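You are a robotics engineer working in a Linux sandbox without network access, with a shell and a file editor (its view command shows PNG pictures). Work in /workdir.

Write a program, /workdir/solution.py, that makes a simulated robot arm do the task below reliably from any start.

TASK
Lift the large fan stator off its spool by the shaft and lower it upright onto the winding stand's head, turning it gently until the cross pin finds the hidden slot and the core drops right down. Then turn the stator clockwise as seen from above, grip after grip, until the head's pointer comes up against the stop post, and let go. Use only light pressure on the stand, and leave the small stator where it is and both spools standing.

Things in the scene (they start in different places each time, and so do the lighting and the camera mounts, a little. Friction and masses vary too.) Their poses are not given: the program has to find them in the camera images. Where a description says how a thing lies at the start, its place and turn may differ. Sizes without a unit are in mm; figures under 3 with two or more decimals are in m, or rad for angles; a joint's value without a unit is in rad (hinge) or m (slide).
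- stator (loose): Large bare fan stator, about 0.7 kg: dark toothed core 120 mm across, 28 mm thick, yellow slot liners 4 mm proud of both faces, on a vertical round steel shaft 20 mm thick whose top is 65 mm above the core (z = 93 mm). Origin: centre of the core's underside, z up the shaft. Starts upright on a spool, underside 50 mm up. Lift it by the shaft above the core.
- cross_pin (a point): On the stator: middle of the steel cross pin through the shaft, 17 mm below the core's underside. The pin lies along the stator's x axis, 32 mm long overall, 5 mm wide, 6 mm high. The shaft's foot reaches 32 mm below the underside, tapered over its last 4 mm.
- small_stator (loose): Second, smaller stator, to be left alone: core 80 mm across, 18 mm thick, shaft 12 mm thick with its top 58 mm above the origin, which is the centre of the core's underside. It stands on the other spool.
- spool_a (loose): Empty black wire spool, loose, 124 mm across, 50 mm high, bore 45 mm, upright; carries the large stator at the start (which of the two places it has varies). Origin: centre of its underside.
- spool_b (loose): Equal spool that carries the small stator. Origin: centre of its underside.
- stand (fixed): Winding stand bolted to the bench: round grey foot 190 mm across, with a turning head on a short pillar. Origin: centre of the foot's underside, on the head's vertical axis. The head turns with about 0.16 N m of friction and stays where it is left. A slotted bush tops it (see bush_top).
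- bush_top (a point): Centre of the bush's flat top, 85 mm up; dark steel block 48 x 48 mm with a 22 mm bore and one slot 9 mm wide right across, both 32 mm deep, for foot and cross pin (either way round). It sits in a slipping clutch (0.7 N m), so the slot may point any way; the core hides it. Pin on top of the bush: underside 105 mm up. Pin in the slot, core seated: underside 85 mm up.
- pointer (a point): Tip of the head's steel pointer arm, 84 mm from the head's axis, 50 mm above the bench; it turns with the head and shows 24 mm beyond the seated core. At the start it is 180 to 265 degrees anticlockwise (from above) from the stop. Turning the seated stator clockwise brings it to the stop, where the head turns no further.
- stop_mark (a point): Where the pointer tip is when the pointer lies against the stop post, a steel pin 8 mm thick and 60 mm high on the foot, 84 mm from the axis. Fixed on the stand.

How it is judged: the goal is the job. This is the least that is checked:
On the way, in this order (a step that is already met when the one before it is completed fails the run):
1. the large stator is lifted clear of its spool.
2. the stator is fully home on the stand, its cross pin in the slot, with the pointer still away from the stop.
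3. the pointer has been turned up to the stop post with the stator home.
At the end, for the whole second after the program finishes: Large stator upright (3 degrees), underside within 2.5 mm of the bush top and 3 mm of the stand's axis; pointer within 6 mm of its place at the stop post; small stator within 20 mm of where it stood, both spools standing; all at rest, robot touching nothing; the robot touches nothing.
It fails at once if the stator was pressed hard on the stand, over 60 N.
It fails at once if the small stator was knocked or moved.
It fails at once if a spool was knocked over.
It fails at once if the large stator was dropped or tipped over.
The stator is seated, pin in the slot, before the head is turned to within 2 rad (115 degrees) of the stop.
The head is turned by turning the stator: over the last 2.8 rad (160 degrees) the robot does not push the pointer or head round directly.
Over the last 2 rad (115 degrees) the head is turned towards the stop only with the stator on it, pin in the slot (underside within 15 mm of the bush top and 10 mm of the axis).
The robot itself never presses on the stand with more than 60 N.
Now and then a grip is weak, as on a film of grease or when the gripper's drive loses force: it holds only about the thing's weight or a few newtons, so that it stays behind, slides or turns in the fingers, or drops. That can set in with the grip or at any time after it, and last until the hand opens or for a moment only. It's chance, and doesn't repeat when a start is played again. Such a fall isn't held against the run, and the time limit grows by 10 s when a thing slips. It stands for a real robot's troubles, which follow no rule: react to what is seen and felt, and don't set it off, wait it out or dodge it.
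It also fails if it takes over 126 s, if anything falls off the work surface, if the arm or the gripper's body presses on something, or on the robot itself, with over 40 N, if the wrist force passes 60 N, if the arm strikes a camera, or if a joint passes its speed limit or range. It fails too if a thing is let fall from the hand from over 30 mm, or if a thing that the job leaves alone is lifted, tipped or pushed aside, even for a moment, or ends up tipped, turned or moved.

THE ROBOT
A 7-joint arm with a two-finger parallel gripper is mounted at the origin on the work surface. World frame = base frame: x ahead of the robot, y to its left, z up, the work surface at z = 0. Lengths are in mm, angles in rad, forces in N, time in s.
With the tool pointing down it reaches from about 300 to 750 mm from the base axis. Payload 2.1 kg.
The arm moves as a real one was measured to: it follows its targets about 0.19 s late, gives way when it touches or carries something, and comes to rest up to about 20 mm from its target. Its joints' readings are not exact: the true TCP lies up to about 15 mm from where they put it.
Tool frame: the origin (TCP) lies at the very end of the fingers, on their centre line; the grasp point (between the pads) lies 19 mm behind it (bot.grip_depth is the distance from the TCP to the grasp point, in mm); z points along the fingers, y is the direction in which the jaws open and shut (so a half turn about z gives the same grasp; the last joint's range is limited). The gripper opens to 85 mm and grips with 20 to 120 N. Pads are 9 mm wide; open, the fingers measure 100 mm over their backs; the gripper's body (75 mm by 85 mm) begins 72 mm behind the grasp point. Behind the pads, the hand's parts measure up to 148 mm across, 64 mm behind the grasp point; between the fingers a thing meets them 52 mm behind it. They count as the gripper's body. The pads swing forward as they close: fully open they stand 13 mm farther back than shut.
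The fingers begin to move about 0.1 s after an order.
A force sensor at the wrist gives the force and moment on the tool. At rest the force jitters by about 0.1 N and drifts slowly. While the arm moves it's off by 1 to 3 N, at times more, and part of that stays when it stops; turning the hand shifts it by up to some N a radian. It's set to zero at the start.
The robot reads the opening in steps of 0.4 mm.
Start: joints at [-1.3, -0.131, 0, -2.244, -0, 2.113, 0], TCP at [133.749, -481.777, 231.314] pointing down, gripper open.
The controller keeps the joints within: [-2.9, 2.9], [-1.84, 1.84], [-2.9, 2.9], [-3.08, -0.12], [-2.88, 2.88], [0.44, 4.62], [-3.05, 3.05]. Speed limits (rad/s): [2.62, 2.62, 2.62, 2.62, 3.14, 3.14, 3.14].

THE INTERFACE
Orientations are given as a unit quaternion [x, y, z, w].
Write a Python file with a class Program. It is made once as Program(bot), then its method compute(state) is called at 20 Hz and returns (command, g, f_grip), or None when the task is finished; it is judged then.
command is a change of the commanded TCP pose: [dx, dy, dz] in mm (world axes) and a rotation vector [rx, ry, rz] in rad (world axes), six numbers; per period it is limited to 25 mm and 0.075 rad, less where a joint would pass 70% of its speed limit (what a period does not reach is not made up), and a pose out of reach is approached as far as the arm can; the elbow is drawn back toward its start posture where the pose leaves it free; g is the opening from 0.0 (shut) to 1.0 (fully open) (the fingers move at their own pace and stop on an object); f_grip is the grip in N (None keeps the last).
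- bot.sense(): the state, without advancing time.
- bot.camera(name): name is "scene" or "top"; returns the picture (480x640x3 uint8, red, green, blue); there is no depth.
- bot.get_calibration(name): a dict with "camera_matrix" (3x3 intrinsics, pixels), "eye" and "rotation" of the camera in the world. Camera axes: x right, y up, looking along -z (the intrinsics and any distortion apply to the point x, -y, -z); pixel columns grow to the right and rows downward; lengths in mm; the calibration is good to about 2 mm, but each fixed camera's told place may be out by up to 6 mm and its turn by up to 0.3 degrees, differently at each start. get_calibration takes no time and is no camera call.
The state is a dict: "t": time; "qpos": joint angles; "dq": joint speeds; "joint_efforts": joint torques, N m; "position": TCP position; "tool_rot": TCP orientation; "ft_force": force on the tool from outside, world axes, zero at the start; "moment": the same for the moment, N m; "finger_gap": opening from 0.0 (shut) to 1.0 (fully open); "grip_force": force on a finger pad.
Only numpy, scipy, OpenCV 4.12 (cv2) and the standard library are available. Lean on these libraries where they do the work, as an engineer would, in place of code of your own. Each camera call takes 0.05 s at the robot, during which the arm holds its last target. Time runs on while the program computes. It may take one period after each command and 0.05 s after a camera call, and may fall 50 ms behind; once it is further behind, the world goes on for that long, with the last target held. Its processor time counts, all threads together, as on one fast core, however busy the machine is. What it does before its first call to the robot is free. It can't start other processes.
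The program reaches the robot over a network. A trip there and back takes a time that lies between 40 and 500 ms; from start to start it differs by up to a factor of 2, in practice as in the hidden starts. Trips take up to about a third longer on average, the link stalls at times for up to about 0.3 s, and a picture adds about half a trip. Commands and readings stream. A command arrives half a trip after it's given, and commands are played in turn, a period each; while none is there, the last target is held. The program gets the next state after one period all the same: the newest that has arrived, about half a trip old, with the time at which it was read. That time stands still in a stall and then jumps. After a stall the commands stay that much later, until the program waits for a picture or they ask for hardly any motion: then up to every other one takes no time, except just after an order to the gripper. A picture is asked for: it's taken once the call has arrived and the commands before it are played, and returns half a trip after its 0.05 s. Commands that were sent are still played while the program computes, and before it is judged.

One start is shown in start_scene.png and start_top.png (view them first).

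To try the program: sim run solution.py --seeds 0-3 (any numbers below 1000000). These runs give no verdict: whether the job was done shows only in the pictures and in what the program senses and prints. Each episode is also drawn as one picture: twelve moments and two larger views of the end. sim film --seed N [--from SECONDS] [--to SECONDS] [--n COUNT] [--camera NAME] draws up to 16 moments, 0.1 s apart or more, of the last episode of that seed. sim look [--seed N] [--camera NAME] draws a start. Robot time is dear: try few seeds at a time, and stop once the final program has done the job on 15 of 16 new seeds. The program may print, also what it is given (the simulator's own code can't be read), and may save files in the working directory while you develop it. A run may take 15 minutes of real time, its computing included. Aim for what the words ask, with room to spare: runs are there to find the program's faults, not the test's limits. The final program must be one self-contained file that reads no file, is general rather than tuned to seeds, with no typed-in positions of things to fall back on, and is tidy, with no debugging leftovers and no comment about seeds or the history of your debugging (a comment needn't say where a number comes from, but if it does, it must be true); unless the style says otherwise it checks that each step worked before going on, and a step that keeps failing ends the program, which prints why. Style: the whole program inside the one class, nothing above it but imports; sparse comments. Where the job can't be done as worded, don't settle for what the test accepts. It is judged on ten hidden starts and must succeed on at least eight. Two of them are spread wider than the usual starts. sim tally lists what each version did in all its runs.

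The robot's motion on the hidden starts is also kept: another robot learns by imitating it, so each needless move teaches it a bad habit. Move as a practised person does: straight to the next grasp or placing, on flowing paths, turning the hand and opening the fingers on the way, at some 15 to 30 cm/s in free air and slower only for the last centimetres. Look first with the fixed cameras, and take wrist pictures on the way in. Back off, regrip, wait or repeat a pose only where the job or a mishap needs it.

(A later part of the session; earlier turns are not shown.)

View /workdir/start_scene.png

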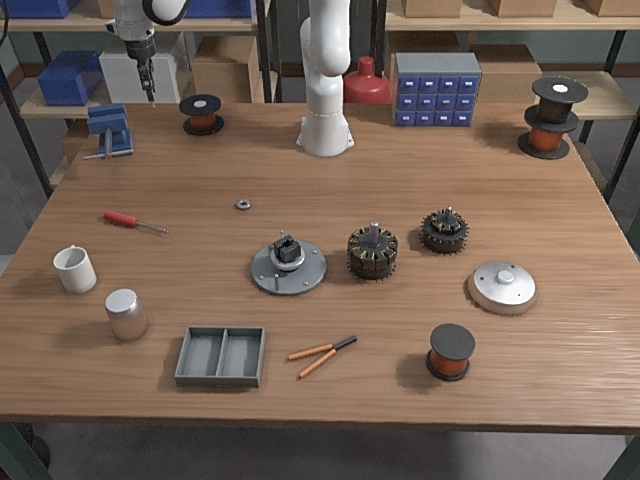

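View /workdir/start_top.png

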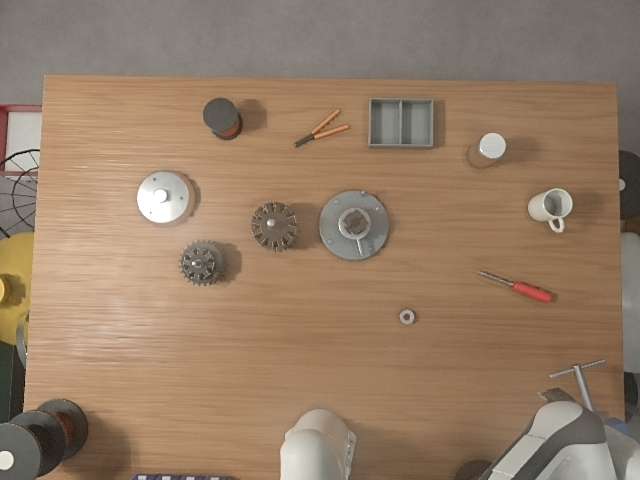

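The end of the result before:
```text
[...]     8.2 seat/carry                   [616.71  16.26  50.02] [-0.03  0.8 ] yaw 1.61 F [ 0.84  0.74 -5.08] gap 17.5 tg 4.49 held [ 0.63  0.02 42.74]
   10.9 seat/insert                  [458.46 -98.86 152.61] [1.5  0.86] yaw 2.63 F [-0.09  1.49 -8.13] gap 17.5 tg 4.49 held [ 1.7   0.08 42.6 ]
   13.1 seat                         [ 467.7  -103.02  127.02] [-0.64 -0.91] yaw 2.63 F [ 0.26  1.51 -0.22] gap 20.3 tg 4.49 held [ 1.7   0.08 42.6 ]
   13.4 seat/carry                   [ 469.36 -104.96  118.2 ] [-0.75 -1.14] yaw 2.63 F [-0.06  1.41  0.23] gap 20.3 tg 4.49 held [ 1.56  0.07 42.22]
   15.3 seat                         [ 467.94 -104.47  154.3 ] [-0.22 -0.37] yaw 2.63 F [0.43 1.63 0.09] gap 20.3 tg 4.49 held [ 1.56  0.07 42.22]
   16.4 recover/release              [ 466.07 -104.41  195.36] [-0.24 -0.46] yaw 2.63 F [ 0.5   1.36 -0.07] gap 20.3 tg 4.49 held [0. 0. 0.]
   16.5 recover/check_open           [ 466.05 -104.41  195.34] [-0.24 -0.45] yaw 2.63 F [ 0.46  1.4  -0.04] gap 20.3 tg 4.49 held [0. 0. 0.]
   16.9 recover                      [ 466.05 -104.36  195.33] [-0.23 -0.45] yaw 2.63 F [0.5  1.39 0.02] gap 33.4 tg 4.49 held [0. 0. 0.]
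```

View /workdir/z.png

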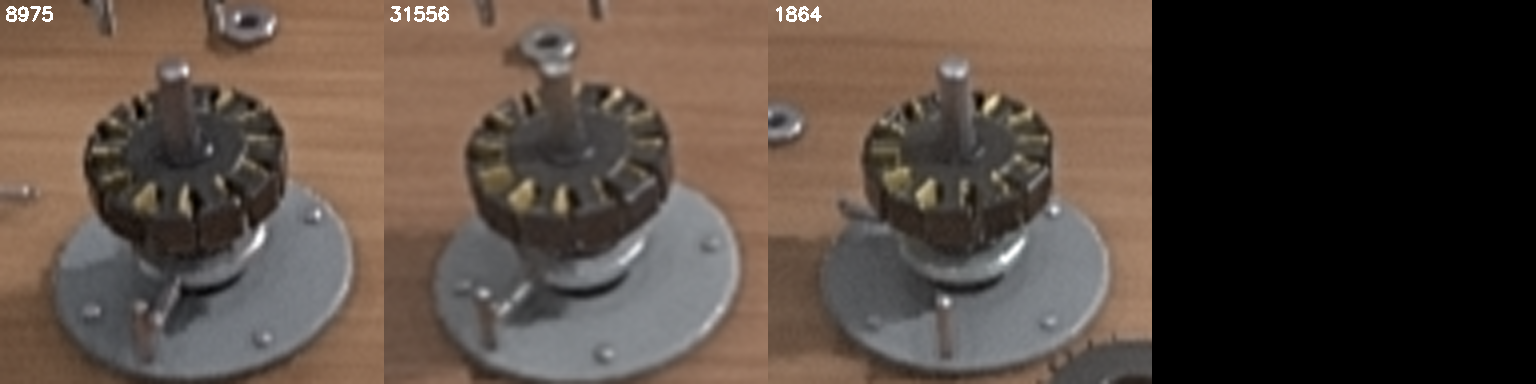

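```bash
cd /workdir && cat -n solution.py | sed -n 1,420p
```

```bash
cd /workdir && cat -n solution.py | sed -n 420,900p
```

```bash
cd /workdir/dev && ls . data; cat wrap.py inj.py loc.py ph.py fin.py plan.json; cd ..; sim tally
```

```text
     1	import cv2
     2	import numpy as np
     3	from scipy import ndimage
     4	from scipy.optimize import approx_fprime, differential_evolution
     5	from scipy.spatial.transform import Rotation
     6	
     7	
     8	class Program:
     9	    """Puts the large stator on the winding stand and winds the head up to its stop.
    10	
    11	    The steps are generators that yield once a period. A pose is [x, y, z, tilt about x, tilt about y, yaw]
    12	    of the TCP or, while the shaft is gripped, of the stator's origin.
    13	    """
    14	
    15	    class Mishap(Exception):
    16	        """Calls for letting go and looking again."""
    17	
    18	    class Failure(Exception):
    19	        """Ends the program."""
    20	
    21	    DT = 0.05
    22	
    23	    # Heights of the core's underside, then heights above it.
    24	    SPOOL_Z, SEATED_Z, ON_PIN_Z, ON_TOP_Z, CARRY_Z = 50, 85, 105, 117, 160
    25	    CORE_MIDDLE, GRIP_Z, SHAFT_TOP = 14, 40, 93
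    26	
    27	    GRIP_FORCE, LOOSE = 80, 0.65
    28	    PRESS = 6.5
    29	    DRIVE_TORQUE, STOP_TORQUE = 0.11, 0.45
    30	    WRIST_RANGE = 2.85
    31	
    32	    # The arm: links as (a, d, sine of twist); springs and dry friction in SI units.
    33	    LINKS = ((0, 333, 0), (0, 0, -1), (0, 316, 1), (82.5, 0, 1), (-82.5, 384, -1), (0, 0, 1), (88, 0, 1))
    34	    TO_FLANGE, TO_TCP = 107, 298.43
    35	    JOINT_SPRINGS = np.diag([40, 30, 50, 25, 35, 25, 10])
    36	    FLANGE_SPRINGS = np.diag([400, 400, 400, 15, 15, 15])
    37	    FRICTION = np.array([0.2, 0.6, 0.2, 0.7, 0.45, 0.65, 0.4])
    38	    READING_ERROR = np.array([-4, 3, 10, -9, 16, -4, -1]) / 1000
    39	
    40	    # Parts of the Kalman filter's state; HELD is the stator's origin in the tool frame.
    41	    JOINTS, STAND, STATOR, HELD = slice(0, 7), slice(19, 21), slice(21, 24), slice(24, 27)
    42	    CAMERAS = {"scene": slice(7, 13), "top": slice(13, 19)}
    43	
    44	    # The core's dark outline shows this far off its true place in the scene picture.
    45	    OUTLINE_SHIFT = (0, -1, 0)
    46	
    47	    def __init__(self, bot):
    48	        cv2.setNumThreads(1)
    49	        self.bot = bot
    50	        self.calibration = {name: bot.get_calibration(name) for name in self.CAMERAS}
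    51	        self.x = np.r_[self.READING_ERROR, np.zeros(20)]
    52	        self.cov = np.diag(np.r_[[0.004] * 7, ([3] * 3 + [0.0024] * 3) * 2, [0] * 8] ** 2)
    53	        self.tilt = np.zeros(2)
    54	        self.held_turn = np.eye(3)
    55	        self.weight = 7.0
    56	        self.to_go = self.idle = self.rate = 0.0
    57	        self.states = []
    58	        self.trip = 0.0
    59	        self.opening = 1.0
    60	        self.in_contact = False
    61	        self.load = self.load_goal = 0.0
    62	        self.bias = np.zeros(6)
    63	        self.rubbing = np.zeros(7)
    64	        self.sent = None
    65	        self.steps = self.job()
    66	
    67	    def compute(self, state):
    68	        self.take(state)
    69	        if self.sent is None:
    70	            self.sent = np.array(state["position"]), Rotation.from_quat(state["tool_rot"])
    71	        try:
    72	            next(self.steps)
    73	        except StopIteration:
    74	            return None
    75	        except self.Failure as why:
    76	            print("Stopped:", why)
    77	            return None
    78	        return self.servo(), self.opening, self.GRIP_FORCE
    79	
    80	    # ---- the job
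    81	
    82	    def job(self):
    83	        self.survey()
    84	        for attempt in range(5):
    85	            if attempt:
    86	                yield from self.recover()
    87	            try:
    88	                yield from self.pick()
    89	                yield from self.seat()
    90	                yield from self.wind()
    91	                yield from self.let_go()
    92	                return
    93	            except self.Mishap as why:
    94	                print("Mishap:", why)
    95	        raise self.Failure("too many mishaps")
    96	
    97	    def pick(self):
    98	        sight = self.calibration["scene"]["eye"] - self.x[self.STATOR]
    99	        # With the jaws along the line of sight, the camera measures best what the narrow pads need.
   100	        yaw = np.arctan2(sight[1], sight[0]) + np.pi / 2
   101	        hover = self.on_shaft(self.SHAFT_TOP + 27, yaw)
   102	        high = np.r_[hover[:2], max(hover[2], 170), hover[3:]]
   103	        middle = (self.goal + high) / 2
   104	        middle[:2] *= max(1, min(420, np.hypot(*high[:2])) / np.hypot(*middle[:2]))
   105	        yield from self.move([(middle, 290), (high, 290), (hover, 150)], smooth=0.8)
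   106	        yield from self.settle()
   107	        if np.linalg.norm((self.pose - hover)[:3]) > 35:
   108	            raise self.Failure("the stator's shaft is out of reach")
   109	        self.see_hand(*self.photo("scene"))
   110	        self.rebase()
   111	        self.opening = 0.75
   112	        for _ in self.move([(self.on_shaft(self.SHAFT_TOP - 8, yaw), 120), (self.on_shaft(self.GRIP_Z, yaw), 70)]):
   113	            if np.linalg.norm(self.wrench(2)[:3]) > 15:
   114	                raise self.Mishap("the hand met something on its way to the shaft")
   115	            yield
   116	        yield from self.grip()
   117	
   118	    def grip(self):
   119	        def lined_up():
   120	            error = self.pose - self.goal
   121	            return abs(self.to_turn(self.goal).apply([1, 0, 0]) @ error[:3]) < 1.3 and abs(error[5]) < 0.35
   122	
   123	        yield from self.until(lined_up, 1.5)
   124	        self.in_contact = True
   125	        for _ in range(3):
   126	            self.opening = 0.0
   127	            firm = yield from self.until(lambda: self.state["grip_force"] > self.GRIP_FORCE / 2, 1.3 + self.trip)
   128	            if firm or not self.holding():
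   129	                break
   130	            self.opening = self.LOOSE
   131	            yield from self.until(lambda: self.gap() > 30, 1.5)
   132	        if not (firm and self.holding()):
   133	            raise self.Mishap("the fingers did not get a firm hold of the shaft")
   134	        q = self.state["qpos"]
   135	        turn = self.hand(self.x, q)[1]
   136	        # The flat pads square the shaft in one direction only.
   137	        down = -self.axis(self.tilt) @ turn
   138	        self.held_turn = Rotation.from_rotvec([0, np.arctan2(down[0], down[2]), 0]).as_matrix()
   139	        self.forget(self.HELD, [0, 0, self.GRIP_Z], [3, 0.3, 50])
   140	        self.observe(lambda x: turn.T @ (self.held(x, q)[0] - x[self.STATOR]), 0, [1.2, 2.5, 0.7])
   141	        self.rebase()
   142	        self.idle = 0.0
   143	
   144	    def seat(self):
   145	        for _ in range(4):
   146	            if self.seated(self.pose):
   147	                return
   148	            if not (yield from self.carry()):
   149	                self.in_contact = True
   150	                yield from self.until(lambda: not self.holding(), 0.7 + self.trip)
   151	                if not self.hanging():
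   152	                    raise self.Mishap("the stator slipped in the fingers")
   153	            elif not ((yield from self.insert()) and (yield from self.find_slot())):
   154	                self.in_contact = True
   155	                yield from self.stop_turning()
   156	                yield from self.settle()
   157	                self.see_held()
   158	                if self.holding() and self.in_bore():
   159	                    yield from self.regrip(0, np.clip(self.pose[2], self.SEATED_Z, self.ON_PIN_Z))
   160	        if not self.seated(self.pose):
   161	            raise self.Failure("the stator does not go home on the stand")
   162	
   163	    def carry(self):
   164	        start = self.goal.copy()
   165	        up = np.r_[start[:2], self.CARRY_Z, 0, 0, start[5]]
   166	        hover = np.r_[self.x[self.STAND], self.CARRY_Z - 6, 0, 0, self.wound_back()]
   167	        lifted = min(self.pose[2] + 20, self.CARRY_Z - 15)
   168	        self.load_goal = self.weight
   169	        for _ in self.move([(up, 130), (hover, 260)], smooth=0.6):
   170	            self.in_contact = self.pose[2] < lifted
   171	            if not (self.holding() if self.in_contact else self.hanging()):
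   172	                return False
   173	            yield
   174	        self.in_contact = False
   175	        yield from self.settle()
   176	        if not self.hanging():
   177	            return False
   178	        self.load = self.load_goal = self.weight = np.clip(-self.wrench(5)[2], 5, 10)
   179	        self.see_held()
   180	        return True
   181	
   182	    def insert(self):
   183	        def on_axis(z):
   184	            return np.r_[self.x[self.STAND], z, 0, 0, self.goal[5]]
   185	
   186	        legs = [(on_axis(self.ON_TOP_Z + 23), 60), (on_axis(self.ON_TOP_Z + 6), 35), (on_axis(self.ON_PIN_Z), 30)]
   187	        for _ in self.move(legs, smooth=0.4):
   188	            self.in_contact = self.pose[2] < self.ON_TOP_Z + 3
   189	            if self.pose[2] > self.ON_TOP_Z + 6 and not self.hanging():
   190	                return False
   191	            yield
   192	        self.in_contact = True
   193	        entered = yield from self.until(self.in_bore, 0.5 + self.trip)
   194	        return entered or (yield from self.feel_for_bore())
   195	
   196	    def feel_for_bore(self):
   197	        centre = self.goal[:2].copy()
   198	        for t in np.arange(0, 6, self.DT):
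   199	            if self.in_bore():
   200	                self.goal[:2] = self.pose[:2]
   201	                return True
   202	            self.goal[:2] = centre + min(12 * t, 4 + 2.5 * t) * np.array([np.cos(4 * t), np.sin(4 * t)])
   203	            self.goal[2] += 0.1 * (self.wrench(3)[2] + self.weight - 4)
   204	            yield
   205	        return False
   206	
   207	    def find_slot(self):
   208	        self.load_goal = self.weight - self.PRESS
   209	        start, to_go = self.goal[5], self.to_go
   210	        while self.pose[2] > self.ON_PIN_Z - 5:
   211	            if start - self.pose[5] > 3.5 or to_go - self.to_go > 0.35:
   212	                return False
   213	            yield from self.spin(0.8)
   214	        for _ in range(70):
   215	            if self.seated(self.pose):
   216	                self.idle = 0.0
   217	                return True
   218	            self.goal[2] = min(self.goal[2], max(self.goal[2] - 3, self.SEATED_Z))
   219	            yield from self.spin(0, press=self.PRESS + 4)
   220	        raise self.Mishap("the core did not drop home")
   221	
   222	    def wind(self):
   223	        slips = 0
   224	        while self.wrench(2)[5] < self.STOP_TORQUE:
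   225	            lead = self.pose[5] - self.goal[5]
   226	            room = self.WRIST_RANGE + 0.07 - self.state["qpos"][6] - lead
   227	            ahead = self.to_go - lead
   228	            if self.idle > 0.6 or self.to_go < -0.7:
   229	                slips += 1
   230	                if slips > 2:
   231	                    raise self.Mishap("turning the shaft does not bring the head to its stop")
   232	                yield from self.stop_turning()
   233	                if self.to_go < -0.3:
   234	                    self.to_go = 1.5
   235	                yield from self.regrip(self.to_go + 0.7 - room)
   236	            elif room < 0.02:
   237	                yield from self.regrip(max(ahead + 0.5, 0.6))
   238	            else:
   239	                yield from self.spin(min(1.3, np.sqrt(5 * room), max(0.35, np.sqrt(3 * max(ahead - 0.05, 0)))))
   240	        yield from self.stop_turning()
   241	
   242	    def spin(self, rate, press=PRESS):
   243	        """One period of turning clockwise, pressing lightly on the stand and giving way sideways."""
   244	        self.rate += np.clip(rate - self.rate, -0.2, 0.15)
   245	        self.goal[5] -= self.rate * self.DT
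   246	        force = self.wrench(3)[:3] + [0, 0, self.weight - press]
   247	        self.goal[:3] += np.clip(0.1 * (force - np.clip(force, -1.5, 1.5)), -0.25, 0.5)
   248	        before = self.pose[5]
   249	        yield
   250	        if self.seated(self.pose) and self.idle == 0 and before // 0.4 != self.pose[5] // 0.4:
   251	            q = self.state["qpos"]
   252	            self.observe(lambda x: self.held(x, q)[0] - np.r_[x[self.STAND], self.SEATED_Z], 0, 1.5)
   253	
   254	    def stop_turning(self):
   255	        while self.rate > 0.01:
   256	            yield from self.spin(0)
   257	
   258	    def release(self):
   259	        self.opening = self.LOOSE
   260	        self.load = self.load_goal = self.rate = 0.0
   261	        self.forget(self.HELD, [0, 0, 0], [0, 0, 0])
   262	        self.held_turn = np.eye(3)
   263	        self.rebase()
   264	        self.in_contact = False
   265	        for _ in range(3):
   266	            yield
   267	
   268	    def check_open(self):
   269	        if not (yield from self.until(lambda: self.gap() > 30, 1.5)):
   270	            raise self.Failure("the fingers do not open")
   271	
   272	    def regrip(self, angle, z=SEATED_Z):
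   273	        yield from self.release()
   274	        self.assume_on_stand(z)
   275	        yaw = min(self.goal[5] + max(angle, 0), self.wound_back())
   276	        yield from self.move([(self.on_shaft(self.GRIP_Z, yaw), 60)], smooth=0.3)
   277	        yield from self.check_open()
   278	        yield from self.grip()
   279	
   280	    def let_go(self):
   281	        yield from self.release()
   282	        self.assume_on_stand()
   283	        yield from self.move([(self.on_shaft(self.SHAFT_TOP + 20, self.goal[5]), 170)])
   284	        yield from self.check_open()
   285	        yield from self.settle()
   286	        if not self.still_standing():
   287	            raise self.Mishap("the stator is not seen seated")
   288	
   289	    def recover(self):
   290	        """Let go, get clear and find the stator again, wherever it has come to rest."""
   291	        self.in_contact = True
   292	        yield from self.settle()
   293	        yield from self.release()
   294	        self.opening = 1.0
   295	        yield from self.check_open()
   296	        out = self.goal + np.r_[70 * (self.goal[2] < 135) * self.axis(self.goal[3:5]), 0, 0, 0]
   297	        clear = np.r_[out[:2], max(out[2], 205), 0, 0, out[5]]
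   298	        yield from self.move([(out, 150), (clear, 200)])
   299	        yield from self.settle()
   300	        if self.still_standing():
   301	            return
   302	        bearing = max(np.arctan2(clear[1], clear[0]) - 0.85, -1.3)
   303	        aside = np.r_[480 * np.cos(bearing), 480 * np.sin(bearing), 250, 0, 0, bearing + np.pi / 2]
   304	        yield from self.move([(aside, 290)], smooth=0.8)
   305	        yield from self.settle()
   306	        self.locate(clear[:2])
   307	
   308	    def on_shaft(self, height, yaw):
   309	        return np.r_[self.x[self.STATOR] + height * self.axis(self.tilt), self.tilt, yaw]
   310	
   311	    def wound_back(self):
   312	        """The yaw over the stand that leaves the wrist its whole clockwise range."""
   313	        x, y = self.x[self.STAND]
   314	        return np.arctan2(y, x) + self.WRIST_RANGE
   315	
   316	    def holding(self):
   317	        return 13 < self.gap() < 24
   318	
   319	    def hanging(self):
   320	        return self.holding() and self.wrench(5)[2] < -2.3
   321	
   322	    def in_bore(self):
   323	        return self.pose[2] < self.ON_TOP_Z - 6
   324	
   325	    def seated(self, place):
   326	        return np.linalg.norm(place[:2] - self.x[self.STAND]) < 10 and place[2] < self.SEATED_Z + 5
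   327	
   328	    # ---- sensing and motion
   329	
   330	    def take(self, state):
   331	        self.fresh = not self.states or state["t"] > self.state["t"]
   332	        turned = state["qpos"][6] - self.state["qpos"][6] if self.states else 0
   333	        self.state = state
   334	        if self.fresh:
   335	            self.states = self.states[-9:] + [state]
   336	        self.pose = self.read_pose()
   337	        # The head turns with the wrist only while its friction is felt.
   338	        if abs(self.wrench(3)[5]) > self.DRIVE_TORQUE:
   339	            self.to_go, self.idle = self.to_go - turned, 0.0
   340	        else:
   341	            self.idle += turned
   342	
   343	    def gap(self):
   344	        return 85 * self.state["finger_gap"]
   345	
   346	    def wrench(self, count):
   347	        return np.mean([np.r_[state["ft_force"], state["moment"]] for state in self.states[-count:]], axis=0)
   348	
   349	    def read_pose(self):
   350	        q = self.state["qpos"]
   351	        return self.to_pose(*self.held(self.x, q), near=q[0] + q[2] - q[6])
   352	
   353	    @staticmethod
   354	    def to_pose(place, turn, near):
   355	        lean = np.array([turn[1, 2], -turn[0, 2], 0])
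   356	        tilt = lean * np.arccos(np.clip(-turn[2, 2], -1, 1)) / max(np.linalg.norm(lean), 1e-9)
   357	        side = Rotation.from_rotvec(-tilt).apply(turn[:, 0])
   358	        yaw = near + (np.arctan2(side[1], side[0]) - near + np.pi) % (2 * np.pi) - np.pi
   359	        return np.r_[place, tilt[:2], yaw]
   360	
   361	    @staticmethod
   362	    def to_turn(pose):
   363	        return Rotation.from_rotvec([*pose[3:5], 0]) * Rotation.from_euler("xz", [np.pi, pose[5]])
   364	
   365	    @staticmethod
   366	    def axis(tilt):
   367	        return Rotation.from_rotvec([*tilt, 0]).apply([0, 0, 1])
   368	
   369	    def jacobian(self, beyond):
   370	        """For the point that far along the last joint's axis, in m and rad."""
   371	        frames = self.frames(self.state["qpos"])
   372	        axes, origins = frames[:, :3, 2], frames[:, :3, 3]
   373	        return np.c_[np.cross(axes, origins[-1] + beyond * axes[-1] - origins) / 1000, axes].T
   374	
   375	    def allowance(self):
   376	        """Shift and turn of the TCP's target that make up for sag, friction and the readings' errors."""
   377	        tool, flange = self.jacobian(self.TO_TCP), self.jacobian(self.TO_FLANGE)
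   378	        stiffness = self.JOINT_SPRINGS + flange.T @ self.FLANGE_SPRINGS @ flange
   379	        give = np.linalg.solve(stiffness, self.load * tool[2] + self.FRICTION * self.rubbing)
   380	        twist = tool @ (give - self.x[self.JOINTS])
   381	        return 1000 * twist[:3], Rotation.from_rotvec(twist[3:])
   382	
   383	    def rebase(self):
   384	        """Take on a changed estimate or a changed hold without moving the resting arm."""
   385	        self.pose = self.read_pose()
   386	        shift, twist = self.allowance()
   387	        turn = (twist.inv() * self.sent[1]).as_matrix()
   388	        place = self.sent[0] - shift + turn @ self.x[self.HELD]
   389	        self.expected = self.to_pose(place, turn @ self.held_turn, self.pose[5])
   390	        self.pending = [self.expected] * round((self.trip + 0.1) / self.DT)
   391	        self.bias[:5] = (self.pose - self.expected)[:5]
   392	        self.goal = self.expected + self.bias
   393	        self.last_goal = self.goal.copy()
   394	
   395	    def servo(self):
   396	        """The arm stops short of its target: learn by how much from a lagged model, and aim past."""
   397	        drift = 0.33 * (self.pending.pop(0) - self.expected)
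   398	        self.expected = self.expected + drift
   399	        letting_go = self.opening > 0 and self.gap() < 28
   400	        if self.fresh and not (self.in_contact or letting_go):
   401	            speed = np.linalg.norm(drift[:3] * [1, 1, 0.4]) / self.DT
   402	            gain = np.array([0.15, 0.15, 0.12, 0.08, 0.08, 0]) / (1 + (speed / 22) ** 4)
   403	            self.bias += gain * (self.pose - self.expected - self.bias)
   404	        limit = np.array([30, 30, 30, 0.08, 0.08, 0])
   405	        self.bias = np.clip(self.bias, -limit, limit)
   406	        self.load += np.clip(self.load_goal - self.load, -1, 1)
   407	        step = (self.goal - self.last_goal) * [0.001, 0.001, 0.001, 1, 1, 1]
   408	        step = np.linalg.pinv(self.jacobian(self.TO_TCP + self.x[self.HELD][2])) @ step
   409	        self.rubbing += (np.sign(step) - self.rubbing) * (1 - np.exp(-abs(step) / 0.003))
   410	        self.last_goal = self.goal.copy()
   411	
   412	        aim = self.goal - self.bias
   413	        self.pending.append(aim)
   414	        turn = self.to_turn(aim) * Rotation.from_matrix(self.held_turn.T)
   415	        shift, twist = self.allowance()
   416	        shift += aim[:3] - turn.apply(self.x[self.HELD]) - self.sent[0]
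   417	        twist = (twist * turn * self.sent[1].inv()).as_rotvec()
   418	        shift /= max(1, np.linalg.norm(shift) / 24)
   419	        twist /= max(1, np.linalg.norm(twist) / 0.074)
   420	        self.sent = self.sent[0] + shift, Rotation.from_rotvec(twist) * self.sent[1]
```

```text
   420	        self.sent = self.sent[0] + shift, Rotation.from_rotvec(twist) * self.sent[1]
   421	        return np.r_[shift, twist]
   422	
   423	    def move(self, legs, smooth=0.5):
   424	        """Run through (pose, speed) legs without stopping, with rounded corners, start and end."""
   425	        path = [self.goal]
   426	        for pose, speed in legs:
   427	            step = pose - path[-1]
   428	            seconds = max(np.linalg.norm(step[:3]) / speed, np.linalg.norm(step[3:]) / 1.4)
   429	            path.extend(np.linspace(path[-1], pose, int(np.ceil(seconds / self.DT)) + 1)[1:])
   430	        half = round(smooth / self.DT / 2)
   431	        window = np.hanning(2 * half + 3)[1:-1]
   432	        path = np.pad(path, ((half, half), (0, 0)), "edge")
   433	        for pose in ndimage.convolve1d(path, window / window.sum(), axis=0, mode="nearest")[1:]:
   434	            self.goal = pose
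   435	            yield
   436	
   437	    def until(self, done, seconds):
   438	        for _ in range(round(seconds / self.DT)):
   439	            if done():
   440	                return True
   441	            yield
   442	        return done()
   443	
   444	    def settle(self):
   445	        def at_rest():
   446	            old, new = self.states[-3], self.states[-1]
   447	            speed = np.linalg.norm(new["position"] - old["position"]) / (new["t"] - old["t"])
   448	            to_come = abs(self.pending[-1] - self.expected)
   449	            return speed < 20 and to_come[:3].max() < 8 and to_come[5] < 0.05
   450	
   451	        yield from self.until(at_rest, 1.5)
   452	
   453	    # ---- estimation
   454	
   455	    def frames(self, q):
   456	        frames = [np.eye(4)]
   457	        for (a, d, twist), c, s in zip(self.LINKS, np.cos(q), np.sin(q)):
   458	            flat = 1 - abs(twist)
   459	            frames.append(frames[-1] @ np.array([[c, -s, 0, a], [s * flat, c * flat, -twist, -d * twist],
   460	                                                 [s * twist, c * twist, flat, d * flat], [0, 0, 0, 1]]))
   461	        return np.array(frames[1:])
   462	
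   463	    def hand(self, x, q):
   464	        frame = self.frames(q + x[self.JOINTS])[-1]
   465	        return frame[:3, 3] + self.TO_TCP * frame[:3, 2], frame[:3, :3]
   466	
   467	    def held(self, x, q):
   468	        place, turn = self.hand(x, q)
   469	        return place + turn @ x[self.HELD], turn @ self.held_turn
   470	
   471	    def project(self, name, points, x=None):
   472	        error = (self.x if x is None else x)[self.CAMERAS[name]]
   473	        told = self.calibration[name]
   474	        turn = (Rotation.from_rotvec(error[3:]) * Rotation.from_quat(told["rotation"])).as_matrix()
   475	        rays = (points - told["eye"] - error[:3]) @ (turn * [1, -1, -1] @ np.transpose(told["camera_matrix"]))
   476	        return rays[..., :2] / rays[..., 2:]
   477	
   478	    def forget(self, part, guess, spread):
   479	        self.x[part] = guess
   480	        self.cov[part] = 0
   481	        self.cov[:, part] = 0
   482	        self.cov[part, part] = np.diag(np.square(spread))
   483	
   484	    def observe(self, model, seen, noise, gate=np.inf):
   485	        slope = approx_fprime(self.x.copy(), model, 1e-5)
   486	        surprise = seen - model(self.x)
   487	        spread = slope @ self.cov @ slope.T + np.eye(len(slope)) * np.square(noise)
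   488	        if surprise @ np.linalg.solve(spread, surprise) > gate ** 2:
   489	            return False
   490	        gain = np.linalg.solve(spread, slope @ self.cov).T
   491	        self.x += gain @ surprise
   492	        self.cov -= gain @ spread @ gain.T
   493	        return True
   494	
   495	    def assume_on_stand(self, z=SEATED_Z):
   496	        self.tilt = np.zeros(2)
   497	        self.forget(self.STATOR, [*self.x[self.STAND], z], [100] * 3)
   498	        self.observe(lambda x: x[self.STATOR] - np.r_[x[self.STAND], z], 0, 0.5)
   499	
   500	    # ---- vision
   501	
   502	    def photo(self, name):
   503	        """The picture, and the joint angles when it was taken."""
   504	        picture = self.bot.camera(name).astype(np.float32)
   505	        self.take(self.bot.sense())
   506	        return picture, self.state["qpos"] - self.state["dq"] * self.trip / 2
   507	
   508	    @staticmethod
   509	    def greyness(picture):
   510	        return 500 * (picture[..., 2] - picture[..., 0]) / (picture.sum(axis=2) + 20)
   511	
   512	    @staticmethod
   513	    def shade(picture):
   514	        return cv2.GaussianBlur(np.log(picture[..., 0] + 20), (0, 0), 0.7)
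   515	
   516	    @staticmethod
   517	    def ring(radius, z, count=40):
   518	        angle = np.arange(count) * 2 * np.pi / count
   519	        return np.c_[radius * np.cos(angle), radius * np.sin(angle), np.full(count, float(z))]
   520	
   521	    def core(self):
   522	        return np.r_[self.ring(59.6, -self.CORE_MIDDLE), self.ring(59.6, self.CORE_MIDDLE)]
   523	
   524	    def sample(self, name, image, points):
   525	        pixels = self.project(name, points).astype(np.float32)
   526	        return cv2.remap(image, pixels, None, cv2.INTER_LINEAR, borderMode=cv2.BORDER_REPLICATE)
   527	
   528	    def level(self, image, bench, z):
   529	        return self.sample("top", image, np.dstack([bench, np.full(bench.shape[:2], z)]))
   530	
   531	    def match(self, name, image, solids, reach, rows=(-np.inf, np.inf)):
   532	        """Pixel shift and score that best lay the outline of convex solids on a brighter patch."""
   533	        zoom = 4
   534	
   535	        def edges(patch):
   536	            patch = cv2.GaussianBlur(patch, (0, 0), 1.5)
   537	            return cv2.merge([cv2.Sobel(patch, cv2.CV_32F, *way, scale=zoom / 8) for way in ((1, 0), (0, 1))])
   538	
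   539	        corners = [self.project(name, solid) for solid in solids]
   540	        low = np.floor(np.vstack(corners).min(0)).astype(int) - 2
   541	        size = np.ceil(np.vstack(corners).max(0)).astype(int) + 3 - low
   542	        mask = np.zeros(size[::-1] * zoom, np.float32)
   543	        for points in corners:
   544	            hull = cv2.convexHull(np.round(((points - low + 0.5) * zoom - 0.5) * 16).astype(np.int32))
   545	            cv2.fillConvexPoly(mask, hull, 1, cv2.LINE_8, 4)
   546	        outline = edges(mask)
   547	        row = low[1] + np.arange(len(mask)) / zoom
   548	        outline[(row < rows[0]) | (row > rows[1])] = 0
   549	        patch = cv2.getRectSubPix(image, tuple(size + 2 * reach), tuple(low + (size - 1) / 2))
   550	        found = edges(cv2.resize(patch, None, fx=zoom, fy=zoom, interpolation=cv2.INTER_CUBIC))
   551	        found /= np.linalg.norm(found, axis=2, keepdims=True) + 20
   552	        score = cv2.matchTemplate(found, outline, cv2.TM_CCORR)
   553	        _, best, _, at = cv2.minMaxLoc(score)
   554	        if best <= 0:
   555	            return np.zeros(2), 0.0
   556	        peak = np.maximum(score - 0.9 * best, 0) * cv2.circle(np.zeros_like(score), at, zoom, 1, -1)
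   557	        return np.array(ndimage.center_of_mass(peak))[::-1] / zoom - reach, best / np.linalg.norm(outline, axis=2).sum()
   558	
   559	    def sight(self, name, image, point, solids, reach, noise, rows=(-np.inf, np.inf)):
   560	        """Look for solids placed about point(x) and, if they are there, update the estimate."""
   561	        centre = point(self.x)
   562	        pixel = self.project(name, centre)
   563	        shift, score = self.match(name, image, [centre + solid for solid in solids], reach, pixel[1] + np.array(rows))
   564	        return score > 0.2 and self.observe(lambda x: self.project(name, point(x), x), pixel + shift, noise, gate=4.5)
   565	
   566	    def survey(self):
   567	        start = self.state["t"]
   568	        top = self.photo("top")[0]
   569	        between = self.state["t"]
   570	        scene = self.photo("scene")[0]
   571	        self.trip = np.clip(min(between - start - 0.05, (self.state["t"] - between - 0.05) / 1.5), 0.04, 0.6)
   572	        stand, self.spool = self.search(top)
   573	        self.forget(self.STAND, stand, [30, 30])
   574	        self.forget(self.STATOR, [*self.spool, self.SPOOL_Z], [30, 30, 0.3])
   575	        if not self.see_stand("top", top):
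   576	            raise self.Failure("the stand is not found")
   577	        if not (self.see_shaft(top) and self.shows_slots("top", top)):
   578	            raise self.Failure("the large stator is not found")
   579	        self.see_stand("scene", scene)
   580	        self.see_core(scene, 5)
   581	        self.to_go = self.pointer_angle(top, scene)
   582	        self.rebase()
   583	
   584	    def search(self, top):
   585	        """Rough places of the stand (a wide grey disc) and the large stator (12 slots round a bright shaft)."""
   586	        bench = np.stack(np.mgrid[100:900:2.5, -650:650:2.5], -1)
   587	        u, v = np.mgrid[-44:45, -44:45] * 2.5
   588	        radius, angle = np.hypot(u, v), np.arctan2(v, u)
   589	
   590	        def band(inner, outer):
   591	            inside = (radius >= inner) & (radius < outer)
   592	            return inside / inside.sum()
   593	
   594	        def best(score):
   595	            distance = np.linalg.norm(bench, axis=2)
   596	            return bench[np.unravel_index(np.argmax(score * (distance > 250) * (distance < 800)), score.shape)]
   597	
   598	        grey = self.level(self.greyness(top), bench, 11)
   599	        grey = (grey > 0.4 * np.median(grey)).astype(np.float32)
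   600	        light = np.log(top.sum(axis=2) + 20)
   601	        slots, shaft = (self.level(light, bench, self.SPOOL_Z + z) for z in (30, self.SHAFT_TOP))
   602	        teeth = sum(np.hypot(*(cv2.filter2D(slots, -1, band(38, 54) * wave(n * angle)) for wave in (np.cos, np.sin)))
   603	                    for n in (12, 24))
   604	        return (best(cv2.filter2D(grey, -1, band(50, 92) - 0.6 * band(99, 110))),
   605	                best(teeth * cv2.filter2D(shaft, -1, band(0, 8) - band(13, 20))))
   606	
   607	    def pointer_angle(self, top, scene):
   608	        """How far the head has to turn: the pointer is a bright spoke, the post a bright dot on a brown line."""
   609	        centre = np.r_[self.x[self.STAND], 0]
   610	
   611	        def ridge(name, image, rings):
   612	            values = self.sample(name, image, centre + np.array([self.ring(r, z, 360) for r, z in rings]))
   613	            values = (values - ndimage.median_filter(values, (1, 21), mode="wrap")).mean(axis=0)
   614	            values = ndimage.gaussian_filter1d(values, 1.5, mode="wrap")
   615	            return np.clip(values / values.std(), -1, 6)
   616	
   617	        pointer = ridge("top", top[..., 2], [(r, 42) for r in range(50, 80, 3)])
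   618	        post = ridge("top", top[..., 2], [(r, 60) for r in (82, 84, 86)])
   619	        post += ridge("scene", scene[..., 2], [(84, z) for z in (58, 60)])
   620	        post += ridge("scene", -self.greyness(scene), [(84, z) for z in range(15, 55, 4)])
   621	        return np.radians(max(range(175, 280), key=lambda apart: np.max(post + np.roll(pointer, -apart))))
   622	
   623	    def see_stand(self, name, picture):
   624	        return self.sight(name, self.greyness(picture), lambda x: np.r_[x[self.STAND], 6.5],
   625	                          [self.ring(95.5, 0)], 14, 0.25)
   626	
   627	    def see_shaft(self, top):
   628	        return self.sight("top", top[..., 2].copy(), lambda x: x[self.STATOR] + [0, 0, self.SHAFT_TOP],
   629	                          [self.ring(9, 0)], 5, 0.5)
   630	
   631	    def see_core(self, scene, reach):
   632	        return self.sight("scene", -scene[..., 0], lambda x: x[self.STATOR] + [0, 0, self.CORE_MIDDLE],
   633	                          [self.core() + self.OUTLINE_SHIFT], reach, [0.3, 0.4])
   634	
   635	    def hand_solids(self):
   636	        """The gripper in the tool frame: a collar, and rounded bars as (end, end, radius, half width)."""
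   637	        inward = (self.gap() - 85) / 2
   638	        finger = np.array([inward, np.sqrt(57.5 ** 2 - (37 + inward) ** 2) - 44])
   639	        knuckle = (63 + 0.2 * inward, -128 - 0.55 * inward)
   640	        bars = [((0, -140), (8, -111), 11, 18), ((25, -136), (26, -126), 6, 11), ((31, -125), knuckle, 4, 8),
   641	                (knuckle, finger + (67, -83), 5, 11), ((10, -117), finger + (46, -85), 5, 16),
   642	                (finger + (64, -85), finger + (47, -78), 5, 11), (finger + (49, -72), finger + (51, -42), 3, 7.5),
   643	                (finger + (45, -60), finger + (45, -15), 2, 3)]
   644	        solids = [np.r_[self.ring(36, -200), self.ring(36, -147)]]
   645	        for a, b, radius, half_width in bars:
   646	            end = self.ring(radius, 0, 8)[:, [2, 0, 1]]
   647	            solid = np.vstack([end + [side, *joint] for joint in (a, b) for side in (-half_width, half_width)])
   648	            solids += [solid, solid * [1, -1, 1]]
   649	        return solids
   650	
   651	    def see_hand(self, scene, q):
   652	        def point(x):
   653	            place, turn = self.hand(x, q)
   654	            return place - 80 * turn[:, 2]
   655	
   656	        turn = self.hand(self.x, q)[1]
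   657	        solids = [(solid + [0, 0, 80]) @ turn.T for solid in self.hand_solids()]
   658	        # Shut fingers lie over the dark core in the picture and are left out.
   659	        noise, lowest_row = ([0.35, 0.5], 50) if self.opening else ([0.5, 1.0], 12)
   660	        return self.sight("scene", -scene[..., 0], point, solids, 12, noise, (-22, lowest_row))
   661	
   662	    def see_held(self):
   663	        def point(x):
   664	            place, turn = self.held(x, q)
   665	            return place - self.CORE_MIDDLE * turn[:, 2]
   666	
   667	        scene, q = self.photo("scene")
   668	        self.see_hand(scene, q)
   669	        core = self.core() @ self.held(self.x, q)[1].T + self.OUTLINE_SHIFT
   670	        slide = abs(self.match("scene", -scene[..., 0], [point(self.x) + core], 18)[0][1])
   671	        if slide > 2.2:
   672	            # The shaft has slid along the pads.
   673	            self.cov[self.HELD, self.HELD] += np.diag([0, 0, 50 ** 2])
   674	        self.sight("scene", -scene[..., 0], point, [core], 6 + int(slide), [0.3, 0.4])
   675	        self.rebase()
   676	
   677	    def still_standing(self):
   678	        """Whether the scene camera shows the stator upright at or near its last resting place."""
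   679	        if self.tilt.any():
   680	            return False
   681	        scene = self.photo("scene")[0]
   682	        self.cov[self.STATOR, self.STATOR] += np.diag([4 ** 2, 4 ** 2, 0])
   683	        return self.shows_slots("scene", scene) and self.see_core(scene, 4)
   684	
   685	    def shows_slots(self, name, picture):
   686	        offsets = np.mgrid[-9:10:3, -9:10:3].reshape(2, -1).T
   687	        middles = self.x[self.STATOR] + np.c_[offsets, np.full(len(offsets), self.CORE_MIDDLE)]
   688	        return self.likeness(name, self.shade(picture), np.c_[middles, 0 * offsets])[1].max() > 0.022
   689	
   690	    def likeness(self, name, shade, guesses):
   691	        """For rows of [core's middle, tilt]: how well a dark outline, and twelve slots, show there."""
   692	        middle = guesses[:, None, :3]
   693	        turn = Rotation.from_rotvec(np.c_[guesses[:, 3:], np.zeros(len(guesses))]).as_matrix()
   694	        spokes, axis = self.ring(1, 0, 72) @ turn.transpose(0, 2, 1), turn[:, None, :, 2]
   695	        view = self.calibration[name]["eye"] - middle
   696	        face = self.CORE_MIDDLE * axis * np.sign(np.sum(axis * view, axis=2, keepdims=True))
   697	        rim = 60 * spokes - face * np.sign(np.sum(spokes * view, axis=2, keepdims=True))
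   698	        inside, outside = (self.sample(name, shade, middle + scale * rim) for scale in (0.955, 1.045))
   699	        slots = np.mean([self.sample(name, shade, middle + face + r * spokes) for r in (40, 45, 50)], axis=0)
   700	        waves = abs(np.fft.rfft(slots, axis=1)) / 72
   701	        teeth = np.hypot(waves[:, 12], waves[:, 24]) - waves[:, [9, 10, 14, 15]].mean(axis=1)
   702	        return np.tanh(np.maximum(outside - inside, 0) / 0.4).mean(axis=1), teeth
   703	
   704	    def locate(self, near):
   705	        """Fit the stator's whole pose to both pictures, starting from the dark round things near a place."""
   706	        pictures = {name: self.photo(name)[0] for name in self.CAMERAS}
   707	        shades = {name: self.shade(picture) for name, picture in pictures.items()}
   708	        bench = np.stack(np.mgrid[-300:300:5.0, -300:300:5.0], -1) + near
   709	        dark = -self.level(shades["top"], bench, 60)
   710	        blobs = ndimage.gaussian_filter(dark, 5) - ndimage.gaussian_filter(dark, 12)
   711	        peaks = blobs == ndimage.maximum_filter(blobs, 15)
   712	
   713	        def misfit(guesses):
   714	            outline, teeth = zip(*(self.likeness(name, shade, guesses.T) for name, shade in shades.items()))
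   715	            return -np.sum(outline, axis=0) - 3 * np.sqrt(np.maximum(teeth, 0)).sum(axis=0)
   716	
   717	        fits = [differential_evolution(misfit, [(x - 25, x + 25), (y - 25, y + 25), (25, 135), (-1, 1), (-1, 1)],
   718	                                       popsize=14, maxiter=70, tol=0.002, seed=0, polish=False,
   719	                                       vectorized=True, updating="deferred")
   720	                for x, y in bench[peaks][np.argsort(-blobs[peaks])[:5]]]
   721	        fit = min(fits, key=lambda fit: fit.fun)
   722	        lean = np.hypot(*fit.x[3:])
   723	        if fit.fun > -2:
   724	            raise self.Failure("the stator is not found again")
   725	        # Shaft up, it leans some 30 degrees on the bench; shaft down, over 50.
   726	        if lean > 0.8:
   727	            raise self.Failure("the stator lies on its side or upside down, where its shaft cannot be gripped")
   728	        self.tilt = fit.x[3:] * (lean > 0.04)
   729	        self.forget(self.STATOR, fit.x[:3] - self.CORE_MIDDLE * self.axis(self.tilt), [1.5] * 3)
   730	        if self.seated(self.x[self.STATOR]):
   731	            self.assume_on_stand()
   732	        elif lean < 0.3 and np.linalg.norm(fit.x[:2] - self.spool) < 30:
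   733	            self.tilt = np.zeros(2)
   734	            self.forget(self.STATOR, [*fit.x[:2], self.SPOOL_Z], [8, 8, 0.3])
   735	            self.see_shaft(pictures["top"])
   736	            self.see_core(pictures["scene"], 4)
```

```text
.:
an.py
c.py
cal.py
cal2.py
cap.py
ch.py
ed.py
ex1.py
fin.py
fitc.py
hand.npz
hand.py
idf.py
idf2.py
inj.py
kin.py
loc.py
off.py
p2.py
p3.py
p4.py
ph.py
plan.json
rep.py
s2.py
show1.py
sol_v2.py
sol_v3.py
v.py
wrap.py
import numpy as np, pickle, os, inspect
_ns={}
exec(compile(open('/workdir/solution.py').read(),'solution','exec'),_ns)
Base=_ns['Program']
class Program(Base):
    def __init__(s,bot):
        s.log=[];s.pics=[];s.obs=[];s.ev=[];super().__init__(bot)
    def phase(s):
        g=s.steps;n=[]
        while g is not None and hasattr(g,'gi_code'):
            n.append(g.gi_code.co_name);g=g.gi_yieldfrom
        return '/'.join(n[1:])
    def photo(s,name):
        r=super().photo(name);s.pics.append(dict(name=name,im=r[0].astype(np.uint8),st=s.state,x=s.x.copy(),cov=s.cov.copy(),held_turn=s.held_turn.copy(),ph=s.log[-1]['ph'] if s.log else '',opening=s.opening));return r
    def match(s,name,image,solids,reach,*a,**k):
        r=super().match(name,image,solids,reach,*a,**k)
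        s.obs.append(dict(t=s.state['t'],pic=max(i for i,p in enumerate(s.pics) if p['name']==name),uv=[s.project(name,x) for x in solids],shift=r[0],score=r[1],who=inspect.currentframe().f_back.f_back.f_code.co_name));return r
    def observe(s,model,seen,noise,gate=np.inf):
        H=np.atleast_2d(_ns['approx_fprime'](s.x.copy(),model,1e-5));e=('obs',H,np.atleast_1d(seen-model(s.x))+H@s.x,np.square(noise)*np.ones(len(H)),s.phase());ok=super().observe(model,seen,noise,gate)
        if ok:s.ev.append(e)
        else:print('gated',s.phase(),seen-model(s.x))
        return ok
    def forget(s,part,guess,spread):
        s.ev.append(('forget',part,np.array(guess,float),np.array(spread,float)));super().forget(part,guess,spread)
    def save(s):
        id=int(s.pics[0]['im'].astype(int).sum())%100000
        pickle.dump(dict(ev=s.ev,log=s.log,pics=s.pics,obs=s.obs,cal=s.calibration,trip=s.trip,to_go=getattr(s,'to_go0',getattr(s,'to_go',0))),open('/workdir/data/r%d.pkl'%id,'wb'));print('id',id,'to_go %.2f'%s.to_go,'t %.1f'%s.state['t'],sorted({p for l in s.log for p in l['ph'].split('/')}-{'move','until','settle','spin','pick','carry','insert','grip','wind','release','let_go','find_slot','seat','stop_turning','check_open'}))
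    def compute(s,st):
        try: r=super().compute(st)
        except Exception:
            s.save();raise
        if r is None:
            Program.photo(s,'top');Program.photo(s,'scene');s.save();return None
        s.log.append(dict(st=st,goal=s.goal.copy(),pose=s.pose.copy(),bias=s.bias.copy(),ph=s.phase(),x=s.x.copy(),g=s.opening,to_go=getattr(s,'to_go',0),load=s.load))
        if len(s.log)==2300: s.save()
        return r
exec(open('/workdir/dev/wrap.py').read())
W=Program
import json
class Program(W):
    """Development only: loosens the fingers once, to imitate a weak grip."""
    def compute(s,st):
        r=super().compute(st)
        if r is None: return None
        if not hasattr(s,'plan'):
            id=str(int(s.pics[0]['im'].astype(int).sum())%100000);s.plan=json.load(open('/workdir/dev/plan.json')).get(id);s.n=0;s.over=False;print('plan',s.plan)
        if s.plan and not s.over:
            ph,t0,dur,gap=s.plan
            if s.n or ph in s.phase(): s.n+=1
            if s.n>t0*20:
                if s.opening>0 or s.n>(t0+dur)*20: s.over=True
                else: return r[0],(gap/85 if st['finger_gap']*85>13 else 0),20
        return r
from an import *
import time,wrap
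de=wrap._ns['differential_evolution'];F=[]
def de2(*a,**k):
    r=de(*a,**k);F.append(r);return r
wrap._ns['differential_evolution']=de2
L=[]
def test(tag,r,pt,ps,x,near):
    p=Base(Bot(r['cal']));p.x=x.copy();p.photo=lambda n:({'top':pt,'scene':ps}[n]['im'].astype(np.float32),0);F.clear();t=time.process_time()
    try:p.locate(near)
    except p.Failure as e:print(e)
    print(tag,'%.2fs'%(time.process_time()-t),p.x[21:24],p.x[21:24]-x[21:24],np.degrees(p.tilt),[round(-f.fun,2) for f in F],[f.nit for f in F])
    R=Rot.from_rotvec([*p.tilt,0]);o=p.x[21:24]
    for n,pc in(('top',pt),('scene',ps)):
        u=p.project(n,o+R.apply([0,0,25]));a=cv2.resize(cv2.getRectSubPix(pc['im'],(76,76),tuple(u)),None,fx=5,fy=5,interpolation=2)
        for rg in(p.ring(60,28),p.ring(10,93),p.ring(10,28)):cv2.polylines(a,[((p.project(n,o+R.apply(rg))-u+38)*5).astype(np.int32)],1,(0,255,0))
        if tag[0]=='d':L.append(a)
for id in sys.argv[1:]:
    r=rd(id)
    if id[0]=='d':test(id,r,r['pics'][-2],r['pics'][-1],r['pics'][-1]['x'],r['pics'][-1]['x'][19:21]+[0,120])
    else:
        x=r['pics'][2]['x'];test(id,r,r['pics'][0],r['pics'][1],x,x[21:23])
        p=Base(Bot(r['cal']));p.x=r['pics'][-1]['x'];sh=p.shade(r['pics'][-1]['im'].astype(np.float32))
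        print('    scene: start',p.likeness('scene',p.shade(r['pics'][1]['im'].astype(np.float32)),np.r_[x[21:23],64,0,0][None]),'seated',p.likeness('scene',sh,np.r_[p.x[19:21],99,0,0][None]),'empty spool',max(p.likeness('scene',sh,np.array([[x[21]+a,x[22]+b,64,0,0] for a in range(-16,17,2) for b in range(-10,11,2)],float))[1]))
sheet(L,4,380)
from rep import *
for id in sys.argv[1:]:
    r=rd(id);last=None;print(id)
    for l in r['log']:
        ph='/'.join(p for p in l['ph'].split('/') if p not in('move','until','spin','settle'))
        if ph!=last: print('  %5.1f %-28s'%(l['st']['t'],ph),l['pose'][:3],np.degrees(l['pose'][3:5]),'yaw %.2f'%l['pose'][5],'F',l['st']['ft_force'],'gap %.1f'%(85*l['st']['finger_gap']),'tg %.2f'%l['to_go'],'held',l['x'][24:]);last=ph
from an import *
L=[]
for id in sys.argv[1:]:
    r=rd(id);p=Base(Bot(r['cal']));pc=r['pics'][-1];p.x=pc['x'];u=p.project('scene',np.r_[p.x[19:21],75])
    a=cv2.resize(cv2.getRectSubPix(pc['im'],(96,96),tuple(u)),None,fx=4,fy=4,interpolation=cv2.INTER_CUBIC);cv2.putText(a,id,(5,20),0,.6,(255,255,255),2);L.append(a)
sheet(L,4,384)
{"8975":["carry",1.6,0.1,21.5],"31556":["find_slot",0.1,99,20.2],"1864":["insert",0.9,99,20.2]}
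version 1, dev/cap.py: 12 runs, on seeds 0-11; peak wrist force 0 N, highest fall 0 mm, largest shift of a thing to be left alone 0 mm
version 2, dev/ex1.py: 2 runs, on seeds 2-3; peak wrist force 1 N, highest fall 0 mm, largest shift of a thing to be left alone 0 mm
version 3, dev/wrap.py: 1 runs, on seeds 2; peak wrist force 12 N, highest fall 0 mm, largest shift of a thing to be left alone 0 mm
version 4, dev/wrap.py: 5 runs, on seeds 0-1,3; peak wrist force 17 N, highest fall 0 mm, largest shift of a thing to be left alone 0 mm
version 5, dev/wrap.py: 6 runs, on seeds 4-9; peak wrist force 17 N, highest fall 0 mm, largest shift of a thing to be left alone 0 mm
version 6, dev/inj.py: 9 runs, on seeds 3-4,6-9; peak wrist force 15 N, highest fall 94 mm, largest shift of a thing to be left alone 0 mm
The program as it stands hasn't run.
ls: cannot access 'data': No such file or directory
```

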